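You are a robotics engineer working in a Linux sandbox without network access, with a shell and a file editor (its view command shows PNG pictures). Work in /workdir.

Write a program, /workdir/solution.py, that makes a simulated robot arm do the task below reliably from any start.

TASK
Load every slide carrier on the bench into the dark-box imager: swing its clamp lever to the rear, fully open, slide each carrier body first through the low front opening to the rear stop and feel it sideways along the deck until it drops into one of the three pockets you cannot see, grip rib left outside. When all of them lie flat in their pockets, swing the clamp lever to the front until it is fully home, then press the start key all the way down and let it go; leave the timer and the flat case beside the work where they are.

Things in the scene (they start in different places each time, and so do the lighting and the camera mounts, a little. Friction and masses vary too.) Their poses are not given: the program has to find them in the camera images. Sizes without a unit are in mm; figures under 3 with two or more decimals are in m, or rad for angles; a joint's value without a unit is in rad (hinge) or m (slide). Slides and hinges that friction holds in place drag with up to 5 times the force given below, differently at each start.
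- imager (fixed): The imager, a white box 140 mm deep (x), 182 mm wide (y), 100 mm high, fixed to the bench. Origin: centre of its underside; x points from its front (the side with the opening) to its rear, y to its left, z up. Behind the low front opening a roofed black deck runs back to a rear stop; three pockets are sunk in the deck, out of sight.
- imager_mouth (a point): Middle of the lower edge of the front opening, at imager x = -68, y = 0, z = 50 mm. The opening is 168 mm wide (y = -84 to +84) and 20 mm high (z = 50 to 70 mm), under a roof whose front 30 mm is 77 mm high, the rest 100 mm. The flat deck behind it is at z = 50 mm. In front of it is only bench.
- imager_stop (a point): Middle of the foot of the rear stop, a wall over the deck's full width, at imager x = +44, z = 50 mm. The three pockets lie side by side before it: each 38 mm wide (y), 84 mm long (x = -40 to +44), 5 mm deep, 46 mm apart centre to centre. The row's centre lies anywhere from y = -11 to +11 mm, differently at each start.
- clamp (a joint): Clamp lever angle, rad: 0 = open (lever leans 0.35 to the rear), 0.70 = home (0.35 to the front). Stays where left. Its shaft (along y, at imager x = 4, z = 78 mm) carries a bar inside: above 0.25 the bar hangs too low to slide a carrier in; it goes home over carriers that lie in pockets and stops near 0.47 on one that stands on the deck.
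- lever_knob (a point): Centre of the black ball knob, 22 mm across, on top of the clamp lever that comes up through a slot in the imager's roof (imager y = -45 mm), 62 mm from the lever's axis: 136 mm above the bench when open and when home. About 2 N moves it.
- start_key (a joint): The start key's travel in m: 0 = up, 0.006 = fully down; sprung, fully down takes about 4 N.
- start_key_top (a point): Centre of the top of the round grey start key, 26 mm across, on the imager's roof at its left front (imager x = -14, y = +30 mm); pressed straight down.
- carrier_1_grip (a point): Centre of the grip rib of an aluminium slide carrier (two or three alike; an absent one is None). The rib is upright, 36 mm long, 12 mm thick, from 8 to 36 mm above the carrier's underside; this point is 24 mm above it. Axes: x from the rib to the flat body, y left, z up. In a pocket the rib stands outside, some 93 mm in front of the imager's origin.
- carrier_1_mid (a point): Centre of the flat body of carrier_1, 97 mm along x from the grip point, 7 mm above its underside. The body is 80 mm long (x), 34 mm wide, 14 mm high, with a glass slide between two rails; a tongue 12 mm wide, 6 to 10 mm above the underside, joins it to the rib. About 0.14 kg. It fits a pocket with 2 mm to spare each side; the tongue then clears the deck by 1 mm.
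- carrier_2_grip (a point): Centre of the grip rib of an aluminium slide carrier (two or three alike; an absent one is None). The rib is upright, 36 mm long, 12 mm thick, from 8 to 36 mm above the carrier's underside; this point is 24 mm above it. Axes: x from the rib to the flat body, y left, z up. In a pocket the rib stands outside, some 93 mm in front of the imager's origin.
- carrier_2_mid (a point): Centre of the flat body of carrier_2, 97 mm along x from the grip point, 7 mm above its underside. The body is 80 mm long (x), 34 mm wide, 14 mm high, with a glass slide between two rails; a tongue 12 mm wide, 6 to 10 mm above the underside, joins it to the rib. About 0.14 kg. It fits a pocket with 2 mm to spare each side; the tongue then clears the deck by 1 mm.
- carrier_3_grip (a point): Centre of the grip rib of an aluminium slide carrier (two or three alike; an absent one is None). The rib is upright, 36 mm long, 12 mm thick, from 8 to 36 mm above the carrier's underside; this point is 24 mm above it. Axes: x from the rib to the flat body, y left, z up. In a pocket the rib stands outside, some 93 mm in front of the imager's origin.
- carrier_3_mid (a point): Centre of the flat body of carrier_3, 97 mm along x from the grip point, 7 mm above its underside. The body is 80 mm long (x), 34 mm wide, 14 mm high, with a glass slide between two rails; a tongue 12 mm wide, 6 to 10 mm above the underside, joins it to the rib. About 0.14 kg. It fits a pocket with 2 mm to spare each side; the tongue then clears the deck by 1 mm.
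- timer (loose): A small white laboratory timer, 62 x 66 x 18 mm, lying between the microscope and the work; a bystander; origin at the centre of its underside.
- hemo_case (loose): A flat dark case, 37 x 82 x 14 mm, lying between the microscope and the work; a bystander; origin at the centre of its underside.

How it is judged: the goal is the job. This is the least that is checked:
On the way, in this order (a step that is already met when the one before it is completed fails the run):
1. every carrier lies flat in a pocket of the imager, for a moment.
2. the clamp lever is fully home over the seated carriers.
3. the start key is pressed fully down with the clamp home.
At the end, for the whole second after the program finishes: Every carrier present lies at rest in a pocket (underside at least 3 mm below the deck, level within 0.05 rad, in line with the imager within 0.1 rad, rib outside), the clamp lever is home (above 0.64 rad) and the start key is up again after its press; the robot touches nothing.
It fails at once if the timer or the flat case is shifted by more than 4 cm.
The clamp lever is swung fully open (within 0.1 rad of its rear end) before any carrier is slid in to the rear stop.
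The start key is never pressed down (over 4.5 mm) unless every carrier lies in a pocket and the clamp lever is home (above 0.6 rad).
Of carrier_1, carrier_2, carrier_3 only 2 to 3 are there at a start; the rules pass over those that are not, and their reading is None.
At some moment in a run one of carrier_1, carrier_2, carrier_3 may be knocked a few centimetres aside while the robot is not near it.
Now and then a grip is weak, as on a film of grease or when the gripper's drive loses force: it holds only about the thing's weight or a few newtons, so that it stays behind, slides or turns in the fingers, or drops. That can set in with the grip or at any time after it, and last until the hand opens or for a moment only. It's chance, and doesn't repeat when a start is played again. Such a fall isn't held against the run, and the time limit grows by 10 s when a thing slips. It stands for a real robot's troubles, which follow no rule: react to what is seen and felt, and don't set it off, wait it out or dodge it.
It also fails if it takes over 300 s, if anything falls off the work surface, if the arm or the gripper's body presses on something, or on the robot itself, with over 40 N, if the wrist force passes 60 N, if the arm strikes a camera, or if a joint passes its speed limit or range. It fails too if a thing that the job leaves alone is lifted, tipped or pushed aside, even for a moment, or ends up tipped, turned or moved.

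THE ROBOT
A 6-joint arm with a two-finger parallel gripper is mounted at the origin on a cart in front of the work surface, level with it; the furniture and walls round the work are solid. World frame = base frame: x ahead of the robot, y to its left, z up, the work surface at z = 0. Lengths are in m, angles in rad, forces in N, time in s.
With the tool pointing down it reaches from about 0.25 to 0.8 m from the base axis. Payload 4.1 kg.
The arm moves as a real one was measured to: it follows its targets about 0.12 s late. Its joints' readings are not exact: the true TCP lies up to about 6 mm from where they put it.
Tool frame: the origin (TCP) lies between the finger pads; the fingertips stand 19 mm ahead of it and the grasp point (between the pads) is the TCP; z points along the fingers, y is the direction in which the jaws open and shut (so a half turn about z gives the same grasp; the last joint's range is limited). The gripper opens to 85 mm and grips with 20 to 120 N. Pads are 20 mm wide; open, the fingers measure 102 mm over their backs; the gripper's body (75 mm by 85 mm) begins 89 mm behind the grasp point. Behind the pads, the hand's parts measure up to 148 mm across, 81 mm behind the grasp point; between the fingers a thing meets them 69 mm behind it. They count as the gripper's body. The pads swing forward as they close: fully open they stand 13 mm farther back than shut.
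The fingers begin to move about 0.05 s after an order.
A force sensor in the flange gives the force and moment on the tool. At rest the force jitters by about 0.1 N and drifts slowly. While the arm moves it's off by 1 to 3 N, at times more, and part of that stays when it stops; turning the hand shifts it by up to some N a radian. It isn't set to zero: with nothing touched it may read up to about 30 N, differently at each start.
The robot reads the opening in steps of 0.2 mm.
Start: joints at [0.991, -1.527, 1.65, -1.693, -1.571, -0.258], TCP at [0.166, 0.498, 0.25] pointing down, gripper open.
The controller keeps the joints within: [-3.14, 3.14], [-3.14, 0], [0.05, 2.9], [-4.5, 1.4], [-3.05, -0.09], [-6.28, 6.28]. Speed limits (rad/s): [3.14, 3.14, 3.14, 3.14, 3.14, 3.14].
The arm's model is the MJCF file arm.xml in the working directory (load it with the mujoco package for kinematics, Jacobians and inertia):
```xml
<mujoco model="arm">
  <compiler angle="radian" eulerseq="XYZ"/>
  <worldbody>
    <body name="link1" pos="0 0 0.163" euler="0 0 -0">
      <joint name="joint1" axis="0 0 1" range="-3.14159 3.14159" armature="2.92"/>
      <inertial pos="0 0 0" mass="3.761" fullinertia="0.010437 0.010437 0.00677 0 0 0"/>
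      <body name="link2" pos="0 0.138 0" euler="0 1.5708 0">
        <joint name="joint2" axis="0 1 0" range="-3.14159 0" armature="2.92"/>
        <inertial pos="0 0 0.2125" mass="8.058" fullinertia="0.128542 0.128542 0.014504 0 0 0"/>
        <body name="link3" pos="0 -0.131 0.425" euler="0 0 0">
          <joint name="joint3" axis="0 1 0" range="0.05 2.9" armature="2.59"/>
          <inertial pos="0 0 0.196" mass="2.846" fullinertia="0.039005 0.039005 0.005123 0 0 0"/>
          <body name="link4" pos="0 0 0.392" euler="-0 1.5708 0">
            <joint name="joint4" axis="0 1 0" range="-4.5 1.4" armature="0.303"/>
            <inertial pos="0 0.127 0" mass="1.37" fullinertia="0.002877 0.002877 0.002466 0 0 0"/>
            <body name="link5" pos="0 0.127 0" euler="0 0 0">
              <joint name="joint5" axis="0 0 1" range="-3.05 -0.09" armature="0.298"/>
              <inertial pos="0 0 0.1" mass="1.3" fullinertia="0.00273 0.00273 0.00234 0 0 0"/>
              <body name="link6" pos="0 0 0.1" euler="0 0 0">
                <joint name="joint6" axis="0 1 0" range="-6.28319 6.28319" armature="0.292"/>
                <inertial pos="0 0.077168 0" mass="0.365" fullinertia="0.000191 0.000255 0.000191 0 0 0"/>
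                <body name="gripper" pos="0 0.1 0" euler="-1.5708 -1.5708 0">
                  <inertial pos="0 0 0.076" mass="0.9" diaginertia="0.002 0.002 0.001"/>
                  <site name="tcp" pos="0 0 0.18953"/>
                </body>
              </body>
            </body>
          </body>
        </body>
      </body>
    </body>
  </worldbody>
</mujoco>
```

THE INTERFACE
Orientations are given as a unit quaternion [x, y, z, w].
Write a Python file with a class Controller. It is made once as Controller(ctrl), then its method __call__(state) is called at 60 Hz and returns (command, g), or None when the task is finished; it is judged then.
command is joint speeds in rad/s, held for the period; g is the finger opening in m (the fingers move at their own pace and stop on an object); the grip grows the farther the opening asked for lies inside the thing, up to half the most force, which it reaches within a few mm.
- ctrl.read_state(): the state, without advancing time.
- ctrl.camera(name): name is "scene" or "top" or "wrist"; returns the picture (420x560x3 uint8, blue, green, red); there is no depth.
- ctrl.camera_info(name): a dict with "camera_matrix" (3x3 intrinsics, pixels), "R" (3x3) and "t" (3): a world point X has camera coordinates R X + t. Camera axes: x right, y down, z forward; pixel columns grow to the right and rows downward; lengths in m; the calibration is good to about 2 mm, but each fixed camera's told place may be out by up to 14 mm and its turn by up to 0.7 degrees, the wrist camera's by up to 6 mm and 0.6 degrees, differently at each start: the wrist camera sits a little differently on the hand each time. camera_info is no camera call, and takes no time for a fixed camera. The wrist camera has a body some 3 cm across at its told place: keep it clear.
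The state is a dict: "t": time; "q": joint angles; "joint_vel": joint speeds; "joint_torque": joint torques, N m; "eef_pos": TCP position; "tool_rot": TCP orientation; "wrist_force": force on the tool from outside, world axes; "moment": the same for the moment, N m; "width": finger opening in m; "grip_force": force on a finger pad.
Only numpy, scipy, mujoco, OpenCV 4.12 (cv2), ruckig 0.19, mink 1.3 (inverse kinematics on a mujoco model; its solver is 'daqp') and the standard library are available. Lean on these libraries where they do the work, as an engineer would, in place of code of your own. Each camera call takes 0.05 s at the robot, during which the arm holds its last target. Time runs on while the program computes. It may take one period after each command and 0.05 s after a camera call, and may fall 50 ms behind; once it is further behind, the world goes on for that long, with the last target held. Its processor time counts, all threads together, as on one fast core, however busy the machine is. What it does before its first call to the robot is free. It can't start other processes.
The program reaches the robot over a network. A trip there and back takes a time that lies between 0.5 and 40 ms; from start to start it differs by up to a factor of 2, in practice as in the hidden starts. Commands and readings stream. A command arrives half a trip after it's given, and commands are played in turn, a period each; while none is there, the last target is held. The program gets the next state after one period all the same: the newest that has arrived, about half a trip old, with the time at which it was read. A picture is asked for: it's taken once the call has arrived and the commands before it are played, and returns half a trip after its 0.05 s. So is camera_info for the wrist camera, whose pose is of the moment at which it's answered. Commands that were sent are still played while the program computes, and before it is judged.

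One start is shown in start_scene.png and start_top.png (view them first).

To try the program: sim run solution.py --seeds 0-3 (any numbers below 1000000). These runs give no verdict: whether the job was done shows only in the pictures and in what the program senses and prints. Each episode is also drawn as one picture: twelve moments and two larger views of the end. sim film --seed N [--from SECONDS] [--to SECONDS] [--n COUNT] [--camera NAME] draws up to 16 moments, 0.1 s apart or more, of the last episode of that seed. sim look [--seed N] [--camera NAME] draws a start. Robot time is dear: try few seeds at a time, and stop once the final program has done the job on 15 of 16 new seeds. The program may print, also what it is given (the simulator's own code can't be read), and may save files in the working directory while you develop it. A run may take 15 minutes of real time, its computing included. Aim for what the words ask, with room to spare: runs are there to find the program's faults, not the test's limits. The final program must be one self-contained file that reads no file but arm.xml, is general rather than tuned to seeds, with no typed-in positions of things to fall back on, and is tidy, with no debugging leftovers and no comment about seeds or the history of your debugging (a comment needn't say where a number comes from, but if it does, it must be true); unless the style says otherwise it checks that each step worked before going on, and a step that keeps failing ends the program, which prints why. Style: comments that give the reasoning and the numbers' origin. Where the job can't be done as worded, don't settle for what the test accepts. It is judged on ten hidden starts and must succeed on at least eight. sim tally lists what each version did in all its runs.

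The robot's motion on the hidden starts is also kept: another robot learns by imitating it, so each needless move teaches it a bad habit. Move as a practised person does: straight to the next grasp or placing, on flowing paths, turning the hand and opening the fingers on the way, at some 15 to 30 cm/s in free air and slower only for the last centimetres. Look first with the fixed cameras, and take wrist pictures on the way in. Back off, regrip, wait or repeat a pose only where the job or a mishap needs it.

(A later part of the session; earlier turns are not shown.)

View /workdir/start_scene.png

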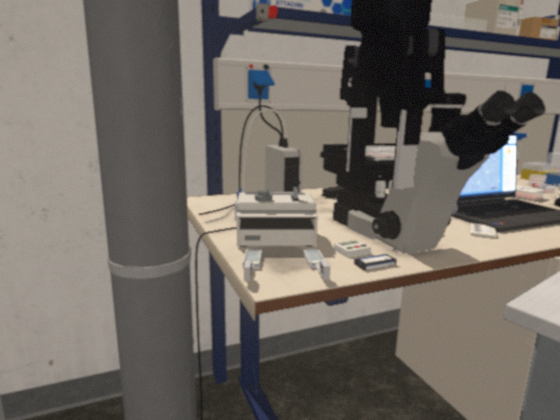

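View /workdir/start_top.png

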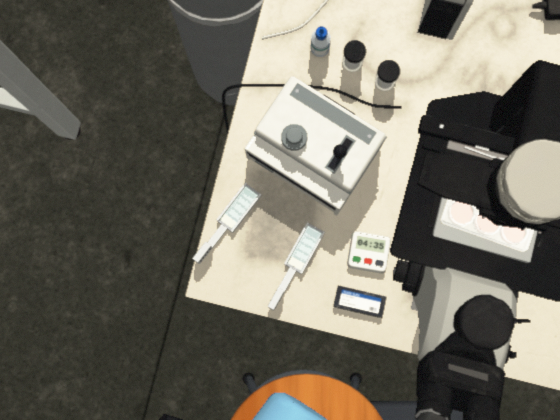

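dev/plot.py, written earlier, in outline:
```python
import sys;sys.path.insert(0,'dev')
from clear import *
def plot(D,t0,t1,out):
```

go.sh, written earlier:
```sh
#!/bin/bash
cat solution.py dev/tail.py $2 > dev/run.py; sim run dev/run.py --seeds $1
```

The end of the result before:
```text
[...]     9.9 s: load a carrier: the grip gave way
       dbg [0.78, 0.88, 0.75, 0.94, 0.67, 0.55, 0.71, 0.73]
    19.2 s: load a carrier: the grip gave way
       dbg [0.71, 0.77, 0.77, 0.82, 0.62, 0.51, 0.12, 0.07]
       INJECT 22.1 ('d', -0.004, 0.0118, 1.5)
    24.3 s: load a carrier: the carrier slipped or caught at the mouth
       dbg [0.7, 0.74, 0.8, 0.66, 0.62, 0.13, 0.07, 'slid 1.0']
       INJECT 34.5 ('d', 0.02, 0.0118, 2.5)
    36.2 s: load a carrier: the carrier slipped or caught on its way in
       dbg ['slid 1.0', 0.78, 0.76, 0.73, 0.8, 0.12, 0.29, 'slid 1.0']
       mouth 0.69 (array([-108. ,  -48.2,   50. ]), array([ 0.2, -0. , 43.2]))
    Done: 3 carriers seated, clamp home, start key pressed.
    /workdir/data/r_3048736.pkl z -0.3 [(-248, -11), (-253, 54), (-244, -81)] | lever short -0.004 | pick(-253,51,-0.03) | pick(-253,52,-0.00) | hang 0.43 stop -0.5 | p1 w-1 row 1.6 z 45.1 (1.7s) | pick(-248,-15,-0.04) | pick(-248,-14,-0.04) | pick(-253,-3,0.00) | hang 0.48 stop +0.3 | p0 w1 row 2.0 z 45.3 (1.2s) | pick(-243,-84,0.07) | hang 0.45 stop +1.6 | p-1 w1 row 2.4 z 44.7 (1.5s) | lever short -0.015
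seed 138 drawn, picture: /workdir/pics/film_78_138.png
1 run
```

```bash
cd /workdir && python - <<'E'
import sys;sys.path.insert(0,'dev')
from plot import *
D=pickle.load(open('data/r_3373647.pkl','rb')); plot(D,24.8,29.5,'pics/d.png')
E
cat > dev/i6.py <<'E'
_C=Controller
class Controller(_C):
    n=0
    def load_next(s):
        if s.n<=len(s.seated) and s.waiting and not s.unseated:
            s.waiting.sort(key=lambda T: s.local(body_centre(T))[1])
            dx,dy,a=[(0.0,-0.03,0.2),(-0.025,0.03,-0.25),(0.015,0.04,0.1)][s.n]; s.n+=1
            s.waiting[-1]=s.waiting[-1]@flat_frame(0.07+dx,dy,0,a)@flat_frame(-0.07,0); print('   INJECT belief',dx,dy,a)
        return (yield from super().load_next())
E
dev/go.sh 118 dev/i6.py
```

View /workdir/pics/d.png

```text
seed 118: ran (44.96 s, 0.16 s of it while the program computed)
  peaks (forces smoothed over 0.04 s; joint_speed as a share of its limit): {'wrist_N': 26.96, 'joint_speed': 0.79}
  printed:
       INJECT belief 0.0 -0.03 0.2
    7.0 s: the carrier has moved
       dbg [0.92, 0.81, 0.69, 0.68, 0.27, 0.33, 0.22, 0.0]
       INJECT belief -0.025 0.03 -0.25
    16.7 s: the carrier has moved
       dbg [0.77, 0.78, 0.88, 0.67, 0.53, 0.74, 0.65, 'slid 1.0']
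       INJECT belief 0.015 0.04 0.1
    24.9 s: the carrier has moved
       dbg [0.9, 0.69, 0.65, 0.61, 0.36, 0.3, 0.18, 'slid 1.0']
    27.8 s: load a carrier: the carrier was not where it had been seen
       dbg [0.13, 0.07, 0.77, 0.64, 0.23, 0.0, 0.13, 0.0]
    30.5 s: load a carrier: the grip gave way
       dbg [0.74, 0.78, 0.64, 0.78, 0.08, 0.02, 0.08, 0.05]
    Done: 3 carriers seated, clamp home, start key pressed.
    /workdir/data/r_3104188.pkl z -1.9 [(-230, -18), (-237, -83), (-240, 51)] | lever short -0.023 | pick(-239,48,0.03) | hang 0.52 stop +0.4 | p1 w-1 row -10.1 z 45.0 (2.5s) | pick(-228,-21,0.04) | hang 0.50 stop +1.2 | p0 w1 row -9.8 z 45.0 (1.3s) | pick(-233,-86,0.07) | pick(-234,-85,0.07) | hang 0.43 stop +2.3 | p-1 w-1 row -9.7 z 45.3 (1.4s) | lever short 0.006
seed 118 drawn, picture: /workdir/pics/film_79_118.png
1 run
```

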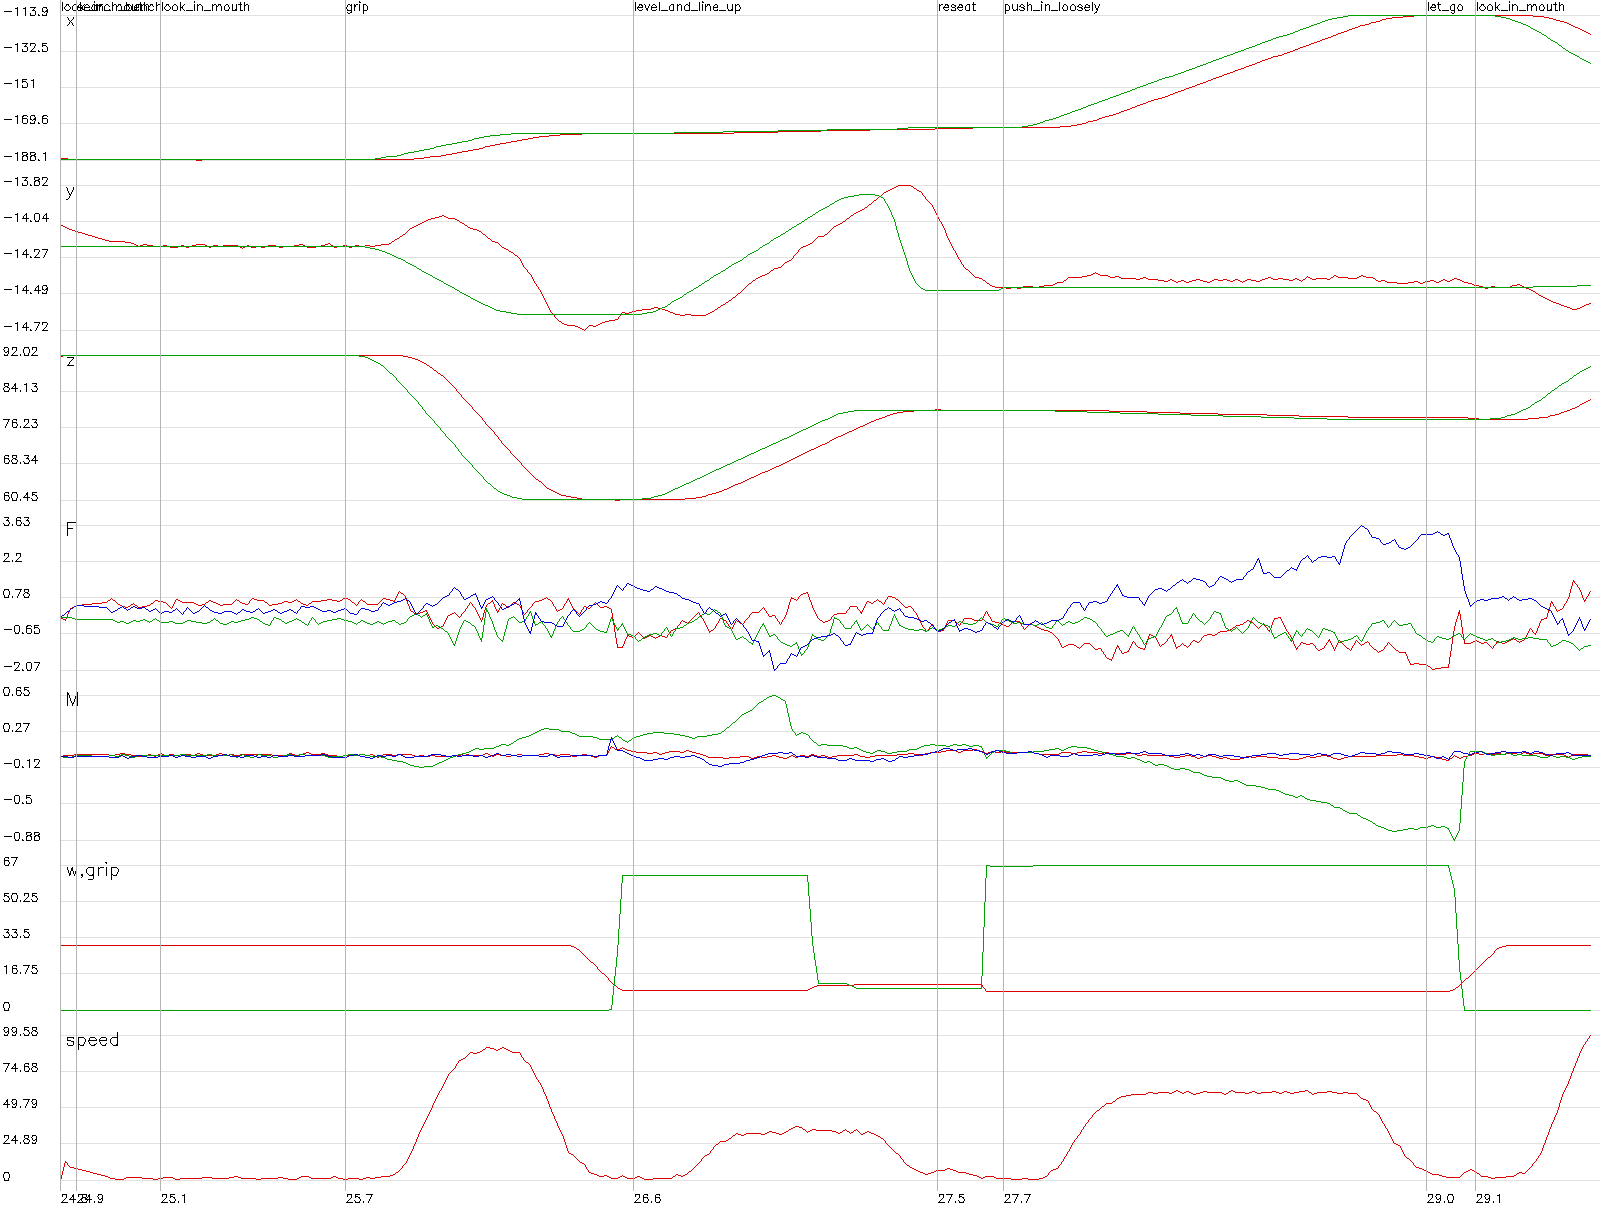

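```bash
cd /workdir && awk 'length>105{print FILENAME": "FNR": "length}' solution.py; grep -n -i "seed\|debug" solution.py; sed -n '/^class View/,/^def sample/p;/^def carrier_outline/,/^def find_carrier_in_mouth/p;/def feel_for_pocket/,/Mending/p' solution.py; sha256sum solution.py; sim run solution.py --seeds 38-41
```

```text
class View:
    """A picture with its camera, reduced to the channels that the detectors use."""

    def __init__(self, image, intrinsics, camera):
        self.intrinsics, self.camera = np.asarray(intrinsics), camera
        # The added 8 grey levels keep ratios of dark, noisy pixels bounded.
        blue, green, red = cv2.split(cv2.GaussianBlur(image.astype(np.float32), (0, 0), 0.8) + 8)
        self.grey = (blue + green + red) / 3
        # Aluminium is as bright as the cream bench but bluer, in light and in shadow.
        # The bench is put at zero; dark pixels have no usable colour and count as bench.
        tint = cv2.log(blue / cv2.sqrt(green * red))
        some = np.s_[::4, ::4]          # enough pixels for the statistics
        lit = self.grey > 0.33 * np.percentile(self.grey[some], 90)
        bench, metal = np.percentile(tint[some][lit[some]], [20, 97])
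        tints = [np.clip(tint, bench - 0.05, metal) - bench]
        # Strong light clips the bench to white, its blue last. A carrier then shows only by its
        # glass and rims, which stay a few per cent darker. For such pictures a second channel
        # gives all that is clipped the bench's usual tint, measured at 0.1 below the metal's.
        if np.mean(blue[some][lit[some]] > 0.96 * np.percentile(blue[some], 99)) > 0.15:
            unclipped = np.clip((1 - red / np.percentile(red[some], 99)) / 0.04, 0, 1)
            tints.append(np.clip(tint - metal + 0.1, 0, 0.1) * unclipped)
        self.tints = [(channel * lit).astype(np.float32) for channel in tints]

    def pixels(self, T, points):
        rays = apply(self.camera @ T, points) @ self.intrinsics.T
        return rays[..., :2] / rays[..., 2:]

    def hide(self, T, corners):
        """Mark a convex thing in the foreground as unknown in the tint channels."""
        hull = cv2.convexHull(self.pixels(T, corners).round().astype(np.int32))
        for tint in self.tints:
            cv2.fillConvexPoly(tint, hull, np.nan)


def sample(channel, pixels):
def carrier_outline(view, carrier, body=True, visible_to=NOSE_X):
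    """Edge samples of a carrier's silhouette: each box's outline where no other box covers it.

    The body's own edges may be left out, and what lies beyond x = `visible_to` is cut off.
    """
    boxes = [box_corners(low, np.minimum(high, (visible_to, 1, 1)))
             for low, high in CARRIER_BOXES if low[0] < visible_to - 0.002]
    drawn = [view.pixels(carrier, box).astype(np.float32) for box in boxes]
    orders = [cv2.convexHull(corners, returnPoints=False)[:, 0] for corners in drawn]
    hulls = [corners[order] for corners, order in zip(drawn, orders)]
    outline = []
    for k in range(0 if body else 1, len(boxes)):
        box, order = boxes[k], orders[k]
        for start, end in zip(box[order], box[np.roll(order, 1)]):
            samples = edge(start, end, box.mean(0) - (start + end) / 2, 0.003)
            for row, pixel in zip(samples, view.pixels(carrier, samples[:, 0])):
                if all(cv2.pointPolygonTest(hull, tuple(pixel), True) < -1.5
                       for other, hull in enumerate(hulls) if other != k):
                    outline.append(row)
    return np.array(outline)


def carrier_template(label, tongue):
    """The body as 1, with the given values for the slide's white end (measured) and the tongue."""
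    return Template((0.022, 0.145, -0.024, 0.024),
                    [((0.057, NOSE_X, -BODY_HALF_WIDTH, BODY_HALF_WIDTH), 1),
                     ((0.061, 0.072, -0.011, 0.011), label - 1),
                     ((0.0, 0.057, -0.006, 0.006), tongue)], 0.008, 0.003)


# For each tint channel: a template, and the least correlation, share of the outline that fits
# and share of the tongue's and rib's outline. The limits come from sample pictures.
CARRIER_TESTS = [
    # The flat case's label passes for a body here, but on the last share it stayed under 0.3.
    (carrier_template(1, 1), 0.6, 0.45, 0.35),
    # Rims alone fit less well, but carriers correlated above 0.8 and all else up to 0.73.
    (carrier_template(0, 0.4), 0.76, 0.3, 0.1)]


def find_carriers(view, centre, radius, yaws, most=3):
    """Frames of the carriers that lie on the bench with their ribs near `centre`."""
    carriers = []
    for tint, (template, least_score, least_share, least_handle) in zip(view.tints, CARRIER_TESTS):
        tried = list(carriers)
        for score, guess in (yield from template.search(view, tint, 0.0, centre, radius, yaws)):
            if score < least_score or len(tried) == 8:
                break
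            if any(overlap(guess, T) for T in tried):
                continue
            tried.append(guess)
            carrier, share = yield from fit_edges(view, tint, lambda T: carrier_outline(view, T), guess,
                                                  (0.005, 0.005, 1e-5, 1e-5, 1e-5, 0.05), (5, 3, 2))
            _, handle = yield from fit_edges(view, tint, lambda T: carrier_outline(view, T, False),
                                             carrier, [1e-5] * 6, (2,))
            distinct = not any(overlap(carrier, T) for T in carriers)
            if share > least_share and handle > least_handle and distinct:
                carriers.append(carrier)
            if len(carriers) == most:
                return carriers
    return carriers


def ways_to_rest(depth):
    """(pitch, roll, height) in which a carrier can lie with its nose `depth` inside the mouth.

    With its weight outside (some 55 to 75 mm in, or less) it tips over the deck's edge until the
    nose has used the 6 mm under the roof or, at 0.41 rad, the rib is on the bench. At the stop
    one side may sink into a pocket: by 5 mm over its whole width, or over as little as half.
    One that lies right in a pocket looks the same as one on the deck a few mm further out.
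    """
    ways = [(min(0.41, 0.0063 / depth), 0.0, DECK_Z)] if depth < 0.075 else []
    if depth >= 0.055:
        ways.append((0.0, 0.0, DECK_Z))
    if depth > 0.105:
        ways += [(0.0, side * roll, DECK_Z - POCKET_DEPTH + BODY_HALF_WIDTH * roll)
                 for side in (1, -1) for roll in (0.15, 0.22, 0.29)]
    return ways


def find_carrier_in_mouth(view, imager, x, y):
    def feel_for_pocket(self, pocket, way):
        """Press the carrier lightly on the deck and slide it until it drops and meets a wall."""
        arm = self.arm
        centre, span = self.pocket_span(pocket)
        # 2 mm back from the stop is the middle of the pocket's length.
        yield from arm.move(self.shifted(x=-0.002, z=DECK_Z - CARRY_Z), 0.03)
        # The sensor wanders by about 2 N; more than that is already a wall, not its zero.
        free = np.clip(self.force()[1], -2, 2)
        deck, turned, at_wall, other_wall = None, False, 0, np.inf
        for _ in range(round(8 / DT)):
            _, y, z = self.held()
            # In N m: 0 while the carrier hangs free, 1 when it presses with about 3 N.
            support = self.hanging - arm.load()
            if deck is None and support > 0.5:
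                deck = z
            # The side force beyond the deck's friction, seen at about 2 N per unit of support.
            wall = way * (free - self.force()[1]) - 2 * max(support, 0)
            at_wall = at_wall + 1 if wall > 2.5 else 0
            # Judged by the deck's known height, or after a new grip by the height first felt.
            dropped = z < max(DECK_Z - 0.5 * POCKET_DEPTH, (deck or 0) - 0.7 * POCKET_DEPTH)
            # One that was gripped in its pocket does not drop, but has a wall close on each side.
            # On the deck, neighbours and the mouth's sides leave at least 20 mm of play.
            boxed_in = abs(y - other_wall) < 0.012
            if (dropped or boxed_in) and at_wall >= 3 and support > 0.5:
                arm.halt()
                # The wall is the pocket's play past its middle, and the arm gives about 1 mm.
                self.seated[pocket] = y - way * 0.001
                self.row = y - way * (POCKET_PLAY + 0.001) - pocket * POCKET_PITCH
                return (yield from self.let_go())
            blocked = at_wall > (1.0 if dropped or turned else 0.3) / DT
            at_end = blocked or way * (y - centre) > span + 0.005
            slid_down = z < DECK_Z - POCKET_DEPTH - 0.006
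            if (at_end and turned) or slid_down or self.grip_lost():
                break
            if at_end:
                way, turned, at_wall, other_wall = -way, True, 0, y if blocked else np.inf
            # Support was measured to grow by about 1 per mm; with the arm's 0.12 s lag, 4 mm/s
            # per unit is well damped. Through the air above a pocket's floor, sink faster.
            above_floor = self.local(arm.pose[:3])[2] - GRASP[2] > DECK_Z - POCKET_DEPTH
            sink = 0.02 if support < 0.25 and above_floor else 0.004 * (1 - support)
            # Slow down once it drops, and lean on a wall with 5 N at most.
            slide = 0.015 if support > 0.4 and not dropped else 0.008
            slide *= np.clip((5 - wall) / 3, -0.5, 1) if deck is not None else 0
            arm.drift(self.imager[:3, :3] @ (0, way * slide, -sink))
            yield
        arm.halt()
        raise Mishap("the carrier slipped or found no pocket")

    # ---- Mending a slip ----
ebeb2e325e81ee3888f76061785229b35ffa4f71603ea6257930a986068d184a  solution.py
seed 38: ran (34.94 s)
  peaks (forces smoothed over 0.04 s; joint_speed as a share of its limit): {'wrist_N': 26.89, 'joint_speed': 0.68}
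  printed:
    Done: 3 carriers seated, clamp home, start key pressed.
seed 39: ran (28.08 s)
  peaks (forces smoothed over 0.04 s; joint_speed as a share of its limit): {'wrist_N': 27.53, 'joint_speed': 0.69}
  printed:
    Done: 2 carriers seated, clamp home, start key pressed.
seed 40: ran (27.17 s)
  peaks (forces smoothed over 0.04 s; joint_speed as a share of its limit): {'wrist_N': 26.37, 'joint_speed': 0.71}
  printed:
    Done: 2 carriers seated, clamp home, start key pressed.
seed 41: ran (34.68 s)
  peaks (forces smoothed over 0.04 s; joint_speed as a share of its limit): {'wrist_N': 28.3, 'joint_speed': 0.68}
  printed:
    Done: 3 carriers seated, clamp home, start key pressed.
seed 38 drawn, picture: /workdir/pics/film_83_38.png
seed 39 drawn, picture: /workdir/pics/film_83_39.png
seed 40 drawn, picture: /workdir/pics/film_83_40.png
seed 41 drawn, picture: /workdir/pics/film_83_41.png
4 run
```

```bash
cd /workdir && sim run solution.py --seeds 42-47
```

```text
seed 42: ran (44.13 s)
  peaks (forces smoothed over 0.04 s; joint_speed as a share of its limit): {'wrist_N': 27.17, 'joint_speed': 0.66}
  printed:
    16.3 s: load a carrier: the grip gave way
    20.9 s: load a carrier: the carrier turned in the fingers
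    23.1 s: load a carrier: the grip gave way
    Done: 3 carriers seated, clamp home, start key pressed.
seed 43: ran (37.04 s)
  peaks (forces smoothed over 0.04 s; joint_speed as a share of its limit): {'wrist_N': 28.69, 'joint_speed': 0.66}
  printed:
    17.9 s: load a carrier: the carrier slipped or found no pocket
    Done: 3 carriers seated, clamp home, start key pressed.
seed 44: ran (33.07 s)
  peaks (forces smoothed over 0.04 s; joint_speed as a share of its limit): {'wrist_N': 26.62, 'joint_speed': 0.66}
  printed:
    Done: 3 carriers seated, clamp home, start key pressed.
seed 45: ran (26.67 s)
  peaks (forces smoothed over 0.04 s; joint_speed as a share of its limit): {'wrist_N': 26.64, 'joint_speed': 0.65}
  printed:
    Done: 2 carriers seated, clamp home, start key pressed.
seed 46: ran (41.16 s)
  peaks (forces smoothed over 0.04 s; joint_speed as a share of its limit): {'wrist_N': 29.03, 'joint_speed': 0.66}
  printed:
    18.7 s: load a carrier: the carrier slipped or caught on its way in
    19.4 s: the carrier has moved
    Done: 3 carriers seated, clamp home, start key pressed.
seed 47: ran (27.07 s)
  peaks (forces smoothed over 0.04 s; joint_speed as a share of its limit): {'wrist_N': 27.2, 'joint_speed': 0.7}
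  printed:
    Done: 2 carriers seated, clamp home, start key pressed.
seed 42 drawn, picture: /workdir/pics/film_89_42.png
seed 43 drawn, picture: /workdir/pics/film_89_43.png
seed 44 drawn, picture: /workdir/pics/film_89_44.png
seed 45 drawn, picture: /workdir/pics/film_89_45.png
seed 46 drawn, picture: /workdir/pics/film_89_46.png
seed 47 drawn, picture: /workdir/pics/film_89_47.png
6 run
```

```bash
cd /workdir && sim run solution.py --seeds 48-53; sim film --seed 46 --from 15 --to 24 --n 16 --camera wrist
```

```text
seed 48: ran (33.54 s)
  peaks (forces smoothed over 0.04 s; joint_speed as a share of its limit): {'wrist_N': 28.35, 'joint_speed': 0.67}
  printed:
    Done: 3 carriers seated, clamp home, start key pressed.
seed 49: ran (27.07 s)
  peaks (forces smoothed over 0.04 s; joint_speed as a share of its limit): {'wrist_N': 27.63, 'joint_speed': 0.69}
  printed:
    Done: 2 carriers seated, clamp home, start key pressed.
seed 50: ran (36.39 s)
  peaks (forces smoothed over 0.04 s; joint_speed as a share of its limit): {'wrist_N': 28.64, 'joint_speed': 0.66}
  printed:
    8.4 s: load a carrier: the grip gave way
    Done: 3 carriers seated, clamp home, start key pressed.
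seed 51: ran (27.48 s)
  peaks (forces smoothed over 0.04 s; joint_speed as a share of its limit): {'wrist_N': 27.88, 'joint_speed': 0.7}
  printed:
    Done: 2 carriers seated, clamp home, start key pressed.
seed 52: ran (28.47 s)
  peaks (forces smoothed over 0.04 s; joint_speed as a share of its limit): {'wrist_N': 27.99, 'joint_speed': 0.7}
  printed:
    Done: 2 carriers seated, clamp home, start key pressed.
seed 53: ran (29.9 s)
  peaks (forces smoothed over 0.04 s; joint_speed as a share of its limit): {'wrist_N': 27.27, 'joint_speed': 0.67}
  printed:
    15.8 s: load a carrier: the grip gave way
    Done: 2 carriers seated, clamp home, start key pressed.
seed 48 drawn, picture: /workdir/pics/film_95_48.png
seed 49 drawn, picture: /workdir/pics/film_95_49.png
seed 50 drawn, picture: /workdir/pics/film_95_50.png
seed 51 drawn, picture: /workdir/pics/film_95_51.png
seed 52 drawn, picture: /workdir/pics/film_95_52.png
seed 53 drawn, picture: /workdir/pics/film_95_53.png
6 run
picture: /workdir/pics/part_5_46.png
```

```bash
cd /workdir && python - <<'E'
import cv2,glob,numpy as np
T=[]
for s in range(38,54):
    im=cv2.imread(sorted(glob.glob('pics/film_*_%d.png'%s))[-1])
    a=cv2.resize(im[85:170,100:230],None,fx=3,fy=3,interpolation=cv2.INTER_CUBIC); b=cv2.resize(im[535:620,1000:1130],None,fx=3,fy=3,interpolation=cv2.INTER_CUBIC)
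    c=cv2.resize(im[740:1060,820:1060],(191,255))
    t=np.hstack([a,b,c]); cv2.putText(t,str(s),(5,25),0,0.9,(0,255,255),2); T.append(t)
for k,n in ((0,'a'),(8,'b')):
    cv2.imwrite('pics/%s.png'%n,np.vstack([np.hstack(T[i:i+2]) for i in range(k,k+8,2)]))
E
sim tally | tail -30
```

View /workdir/pics/a.png

View /workdir/pics/b.png

View /workdir/pics/part_5_46.png

```text
versions 1-24: 59 runs
version 25, dev/run.py: 2 runs, on seeds 32,115; peak wrist force 30 N, highest fall 0 mm, largest shift of a thing to be left alone 0 mm
version 26, dev/run.py: 3 runs, on seeds 31-32,114; peak wrist force 28 N, highest fall 0 mm, largest shift of a thing to be left alone 0 mm
version 27, solution.py: 4 runs, on seeds 34-37; peak wrist force 30 N, highest fall 0 mm, largest shift of a thing to be left alone 0 mm
version 28, dev/run.py: 3 runs, on seeds 32,37,140; peak wrist force 28 N, highest fall 1 mm, largest shift of a thing to be left alone 0 mm
version 29, dev/run.py: 2 runs, on seeds 32,140; peak wrist force 28 N, highest fall 0 mm, largest shift of a thing to be left alone 0 mm
version 30, dev/run.py: 1 runs, on seeds 109; peak wrist force 28 N, highest fall 0 mm, largest shift of a thing to be left alone 0 mm
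version 31, dev/run.py: 1 runs, on seeds 119; peak wrist force 28 N, highest fall 20 mm, largest shift of a thing to be left alone 0 mm
version 32, dev/run.py: 1 runs, on seeds 107; peak wrist force 28 N, highest fall 0 mm, largest shift of a thing to be left alone 0 mm
version 33, dev/run.py: 1 runs, on seeds 119; peak wrist force 28 N, highest fall 20 mm, largest shift of a thing to be left alone 0 mm
version 34, dev/run.py: 1 runs, on seeds 138; peak wrist force 29 N, highest fall 0 mm, largest shift of a thing to be left alone 0 mm
version 35, dev/run.py: 1 runs, on seeds 118; peak wrist force 27 N, highest fall 0 mm, largest shift of a thing to be left alone 0 mm
version 36, solution.py as it stands: 16 runs, on seeds 38-53; peak wrist force 29 N, highest fall 1 mm, largest shift of a thing to be left alone 0 mm
```

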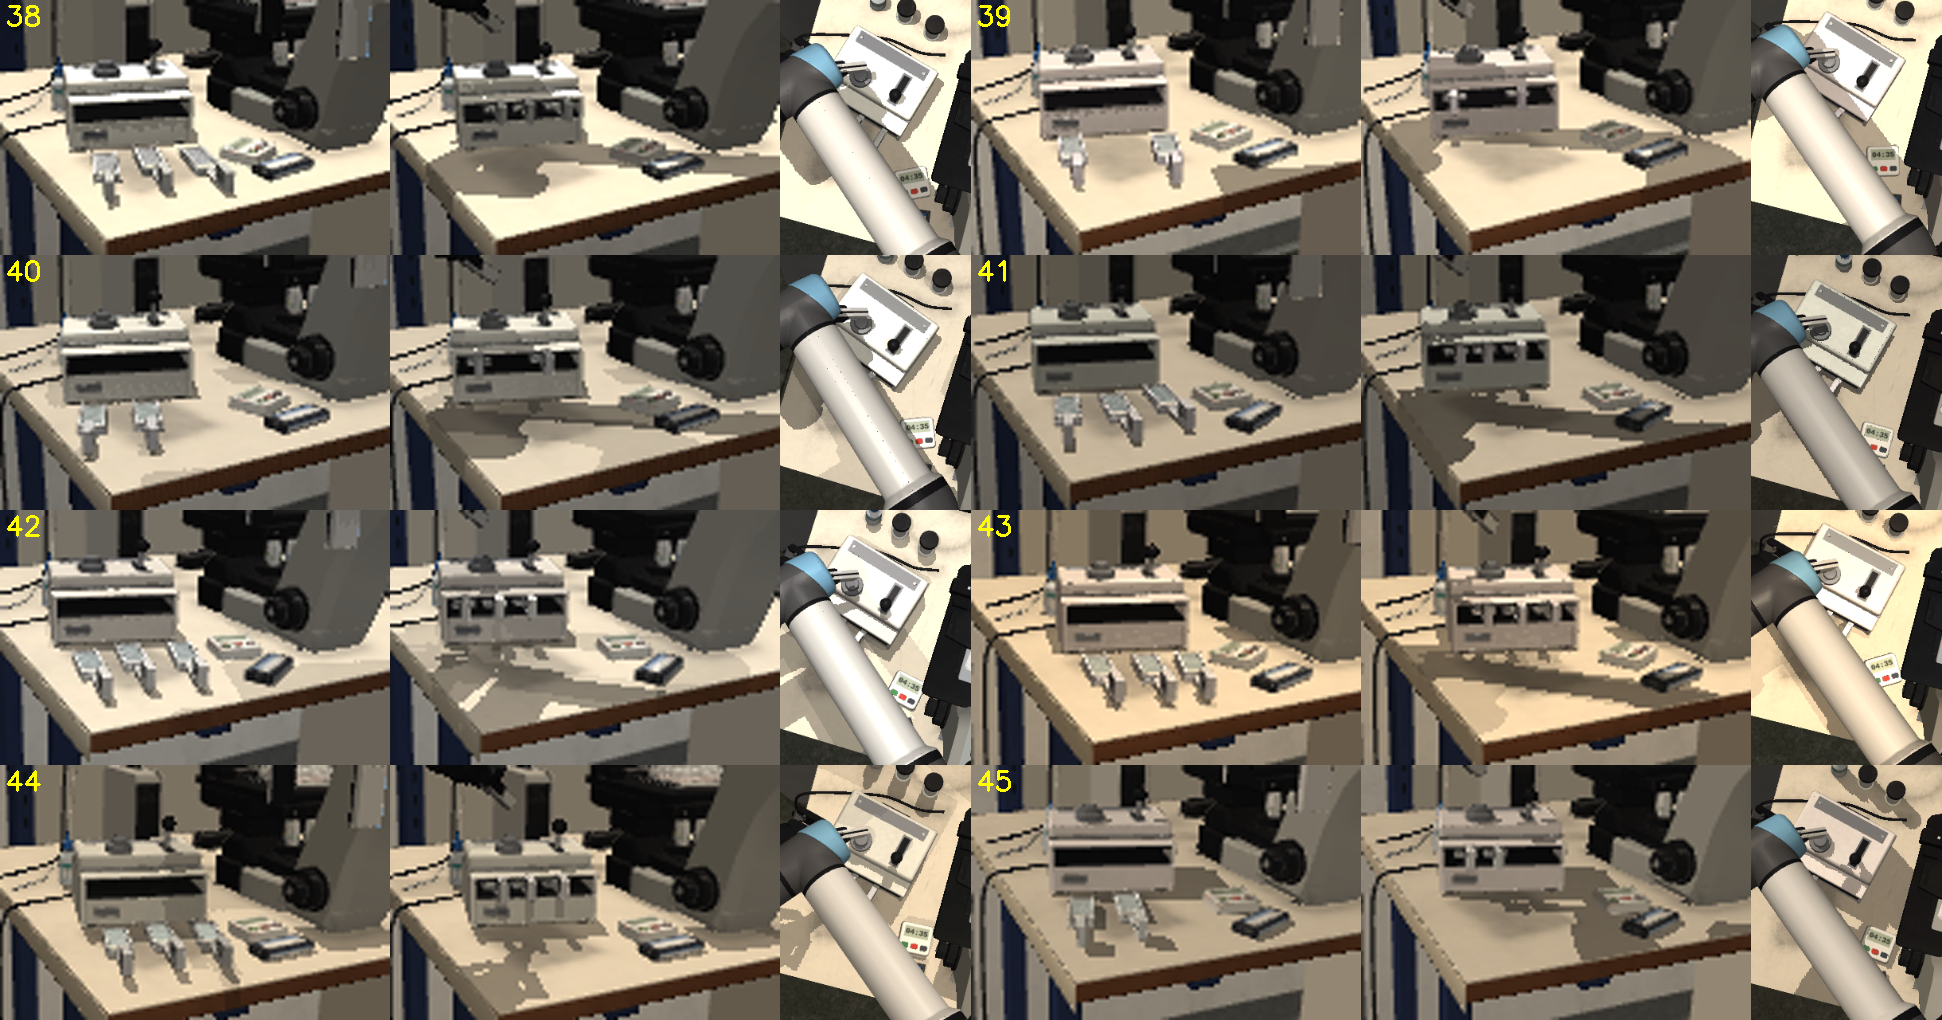

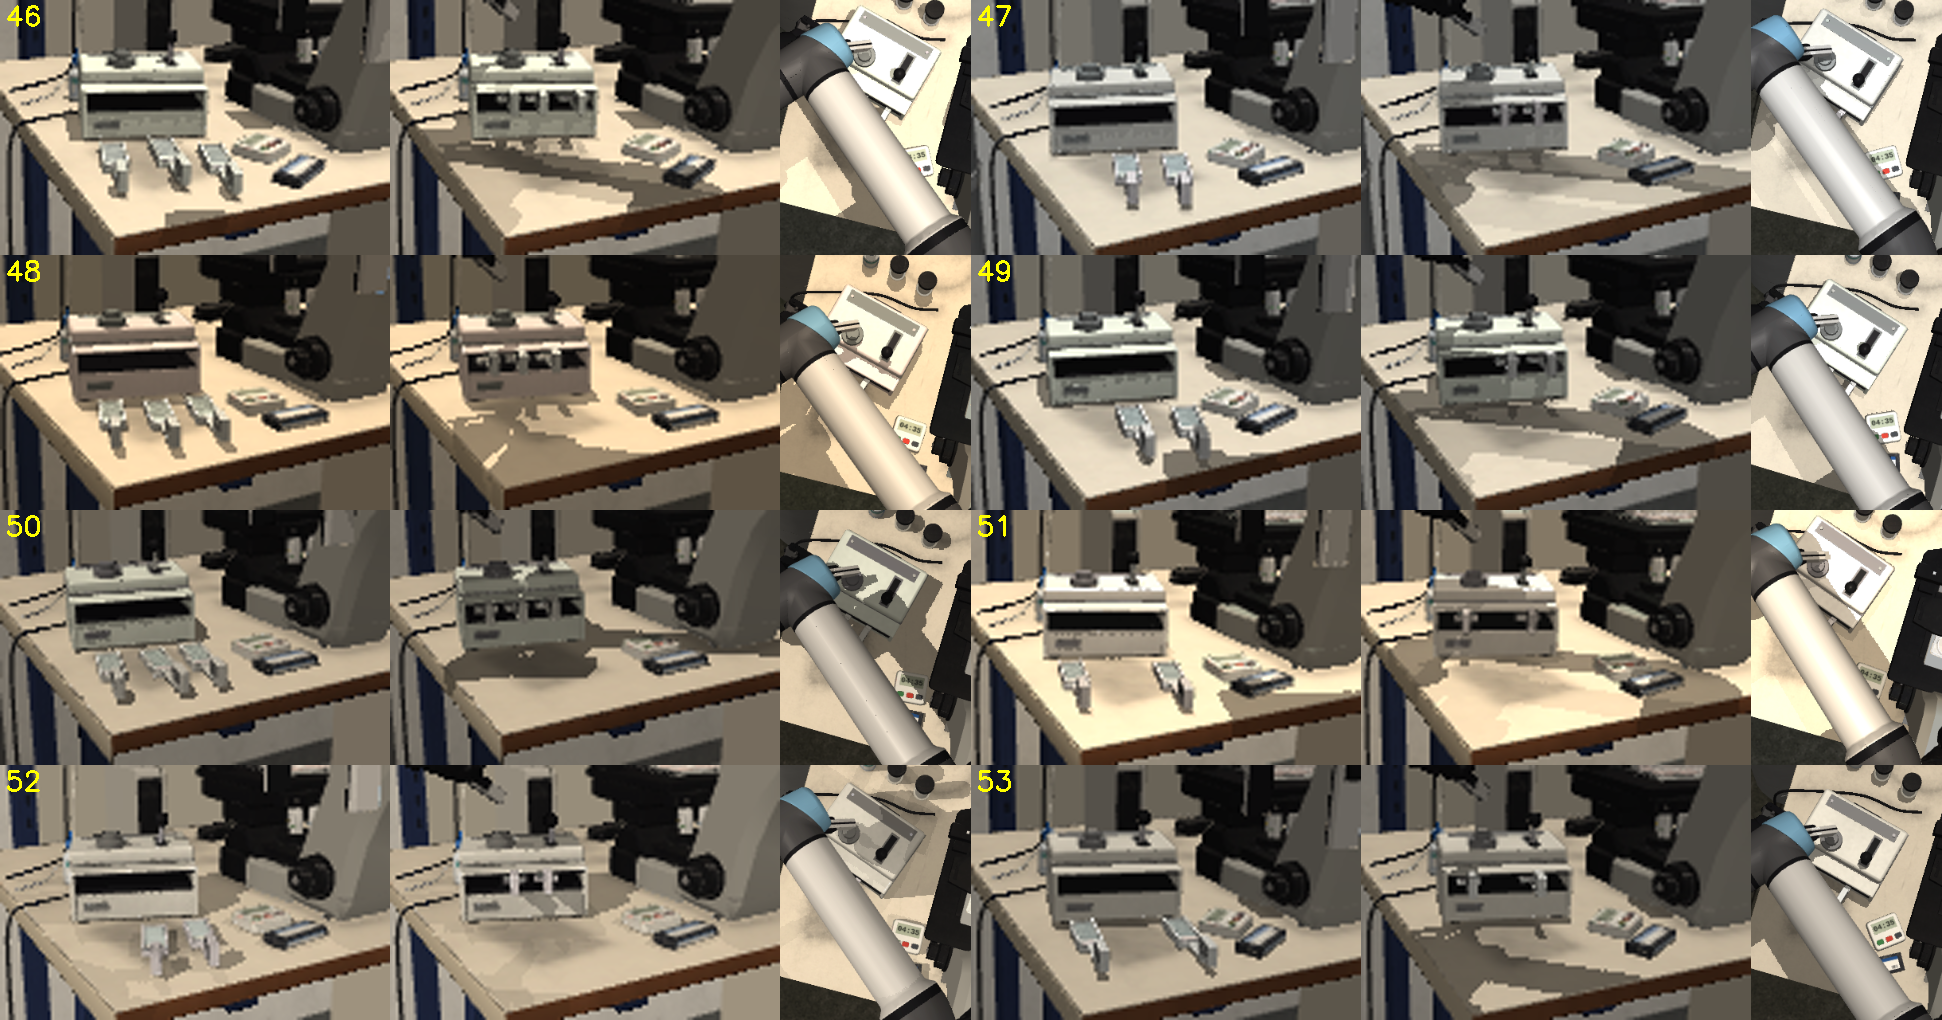

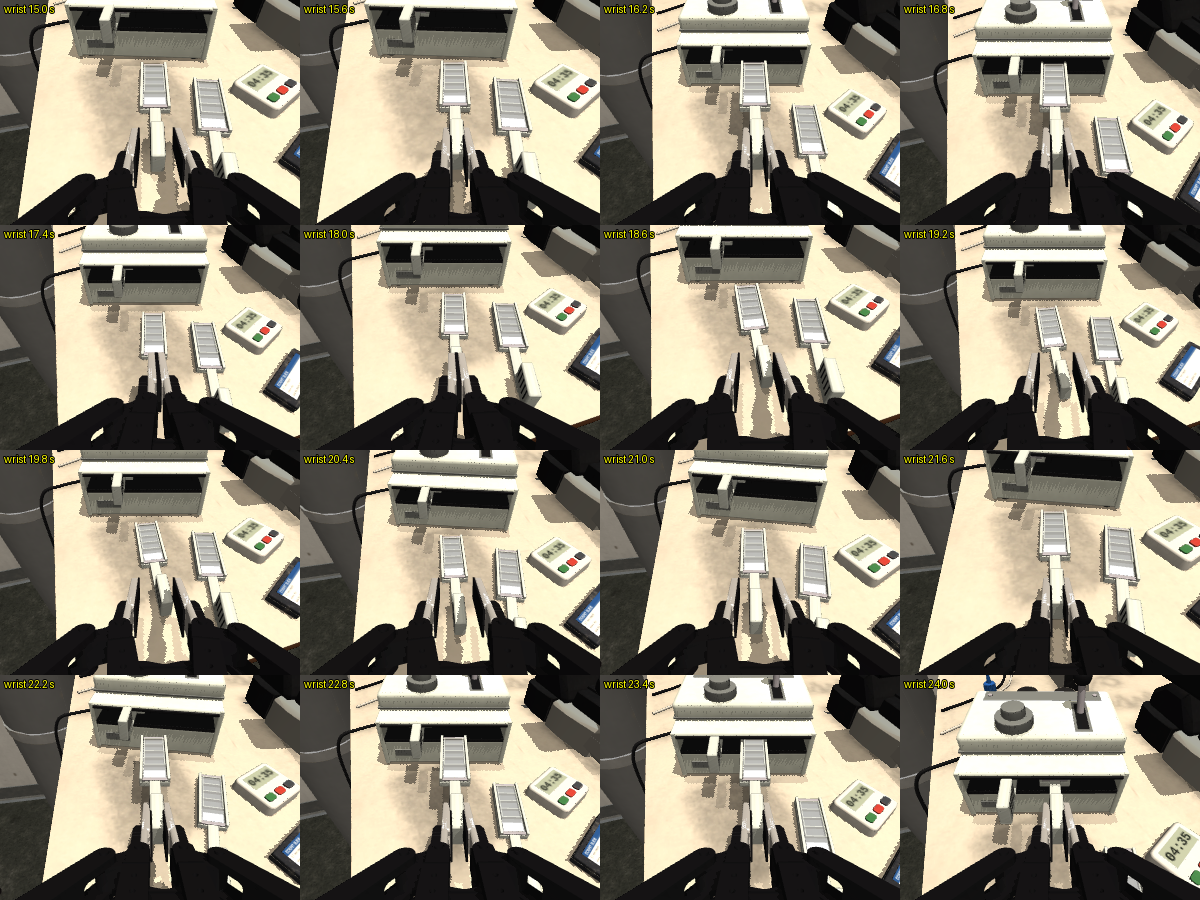

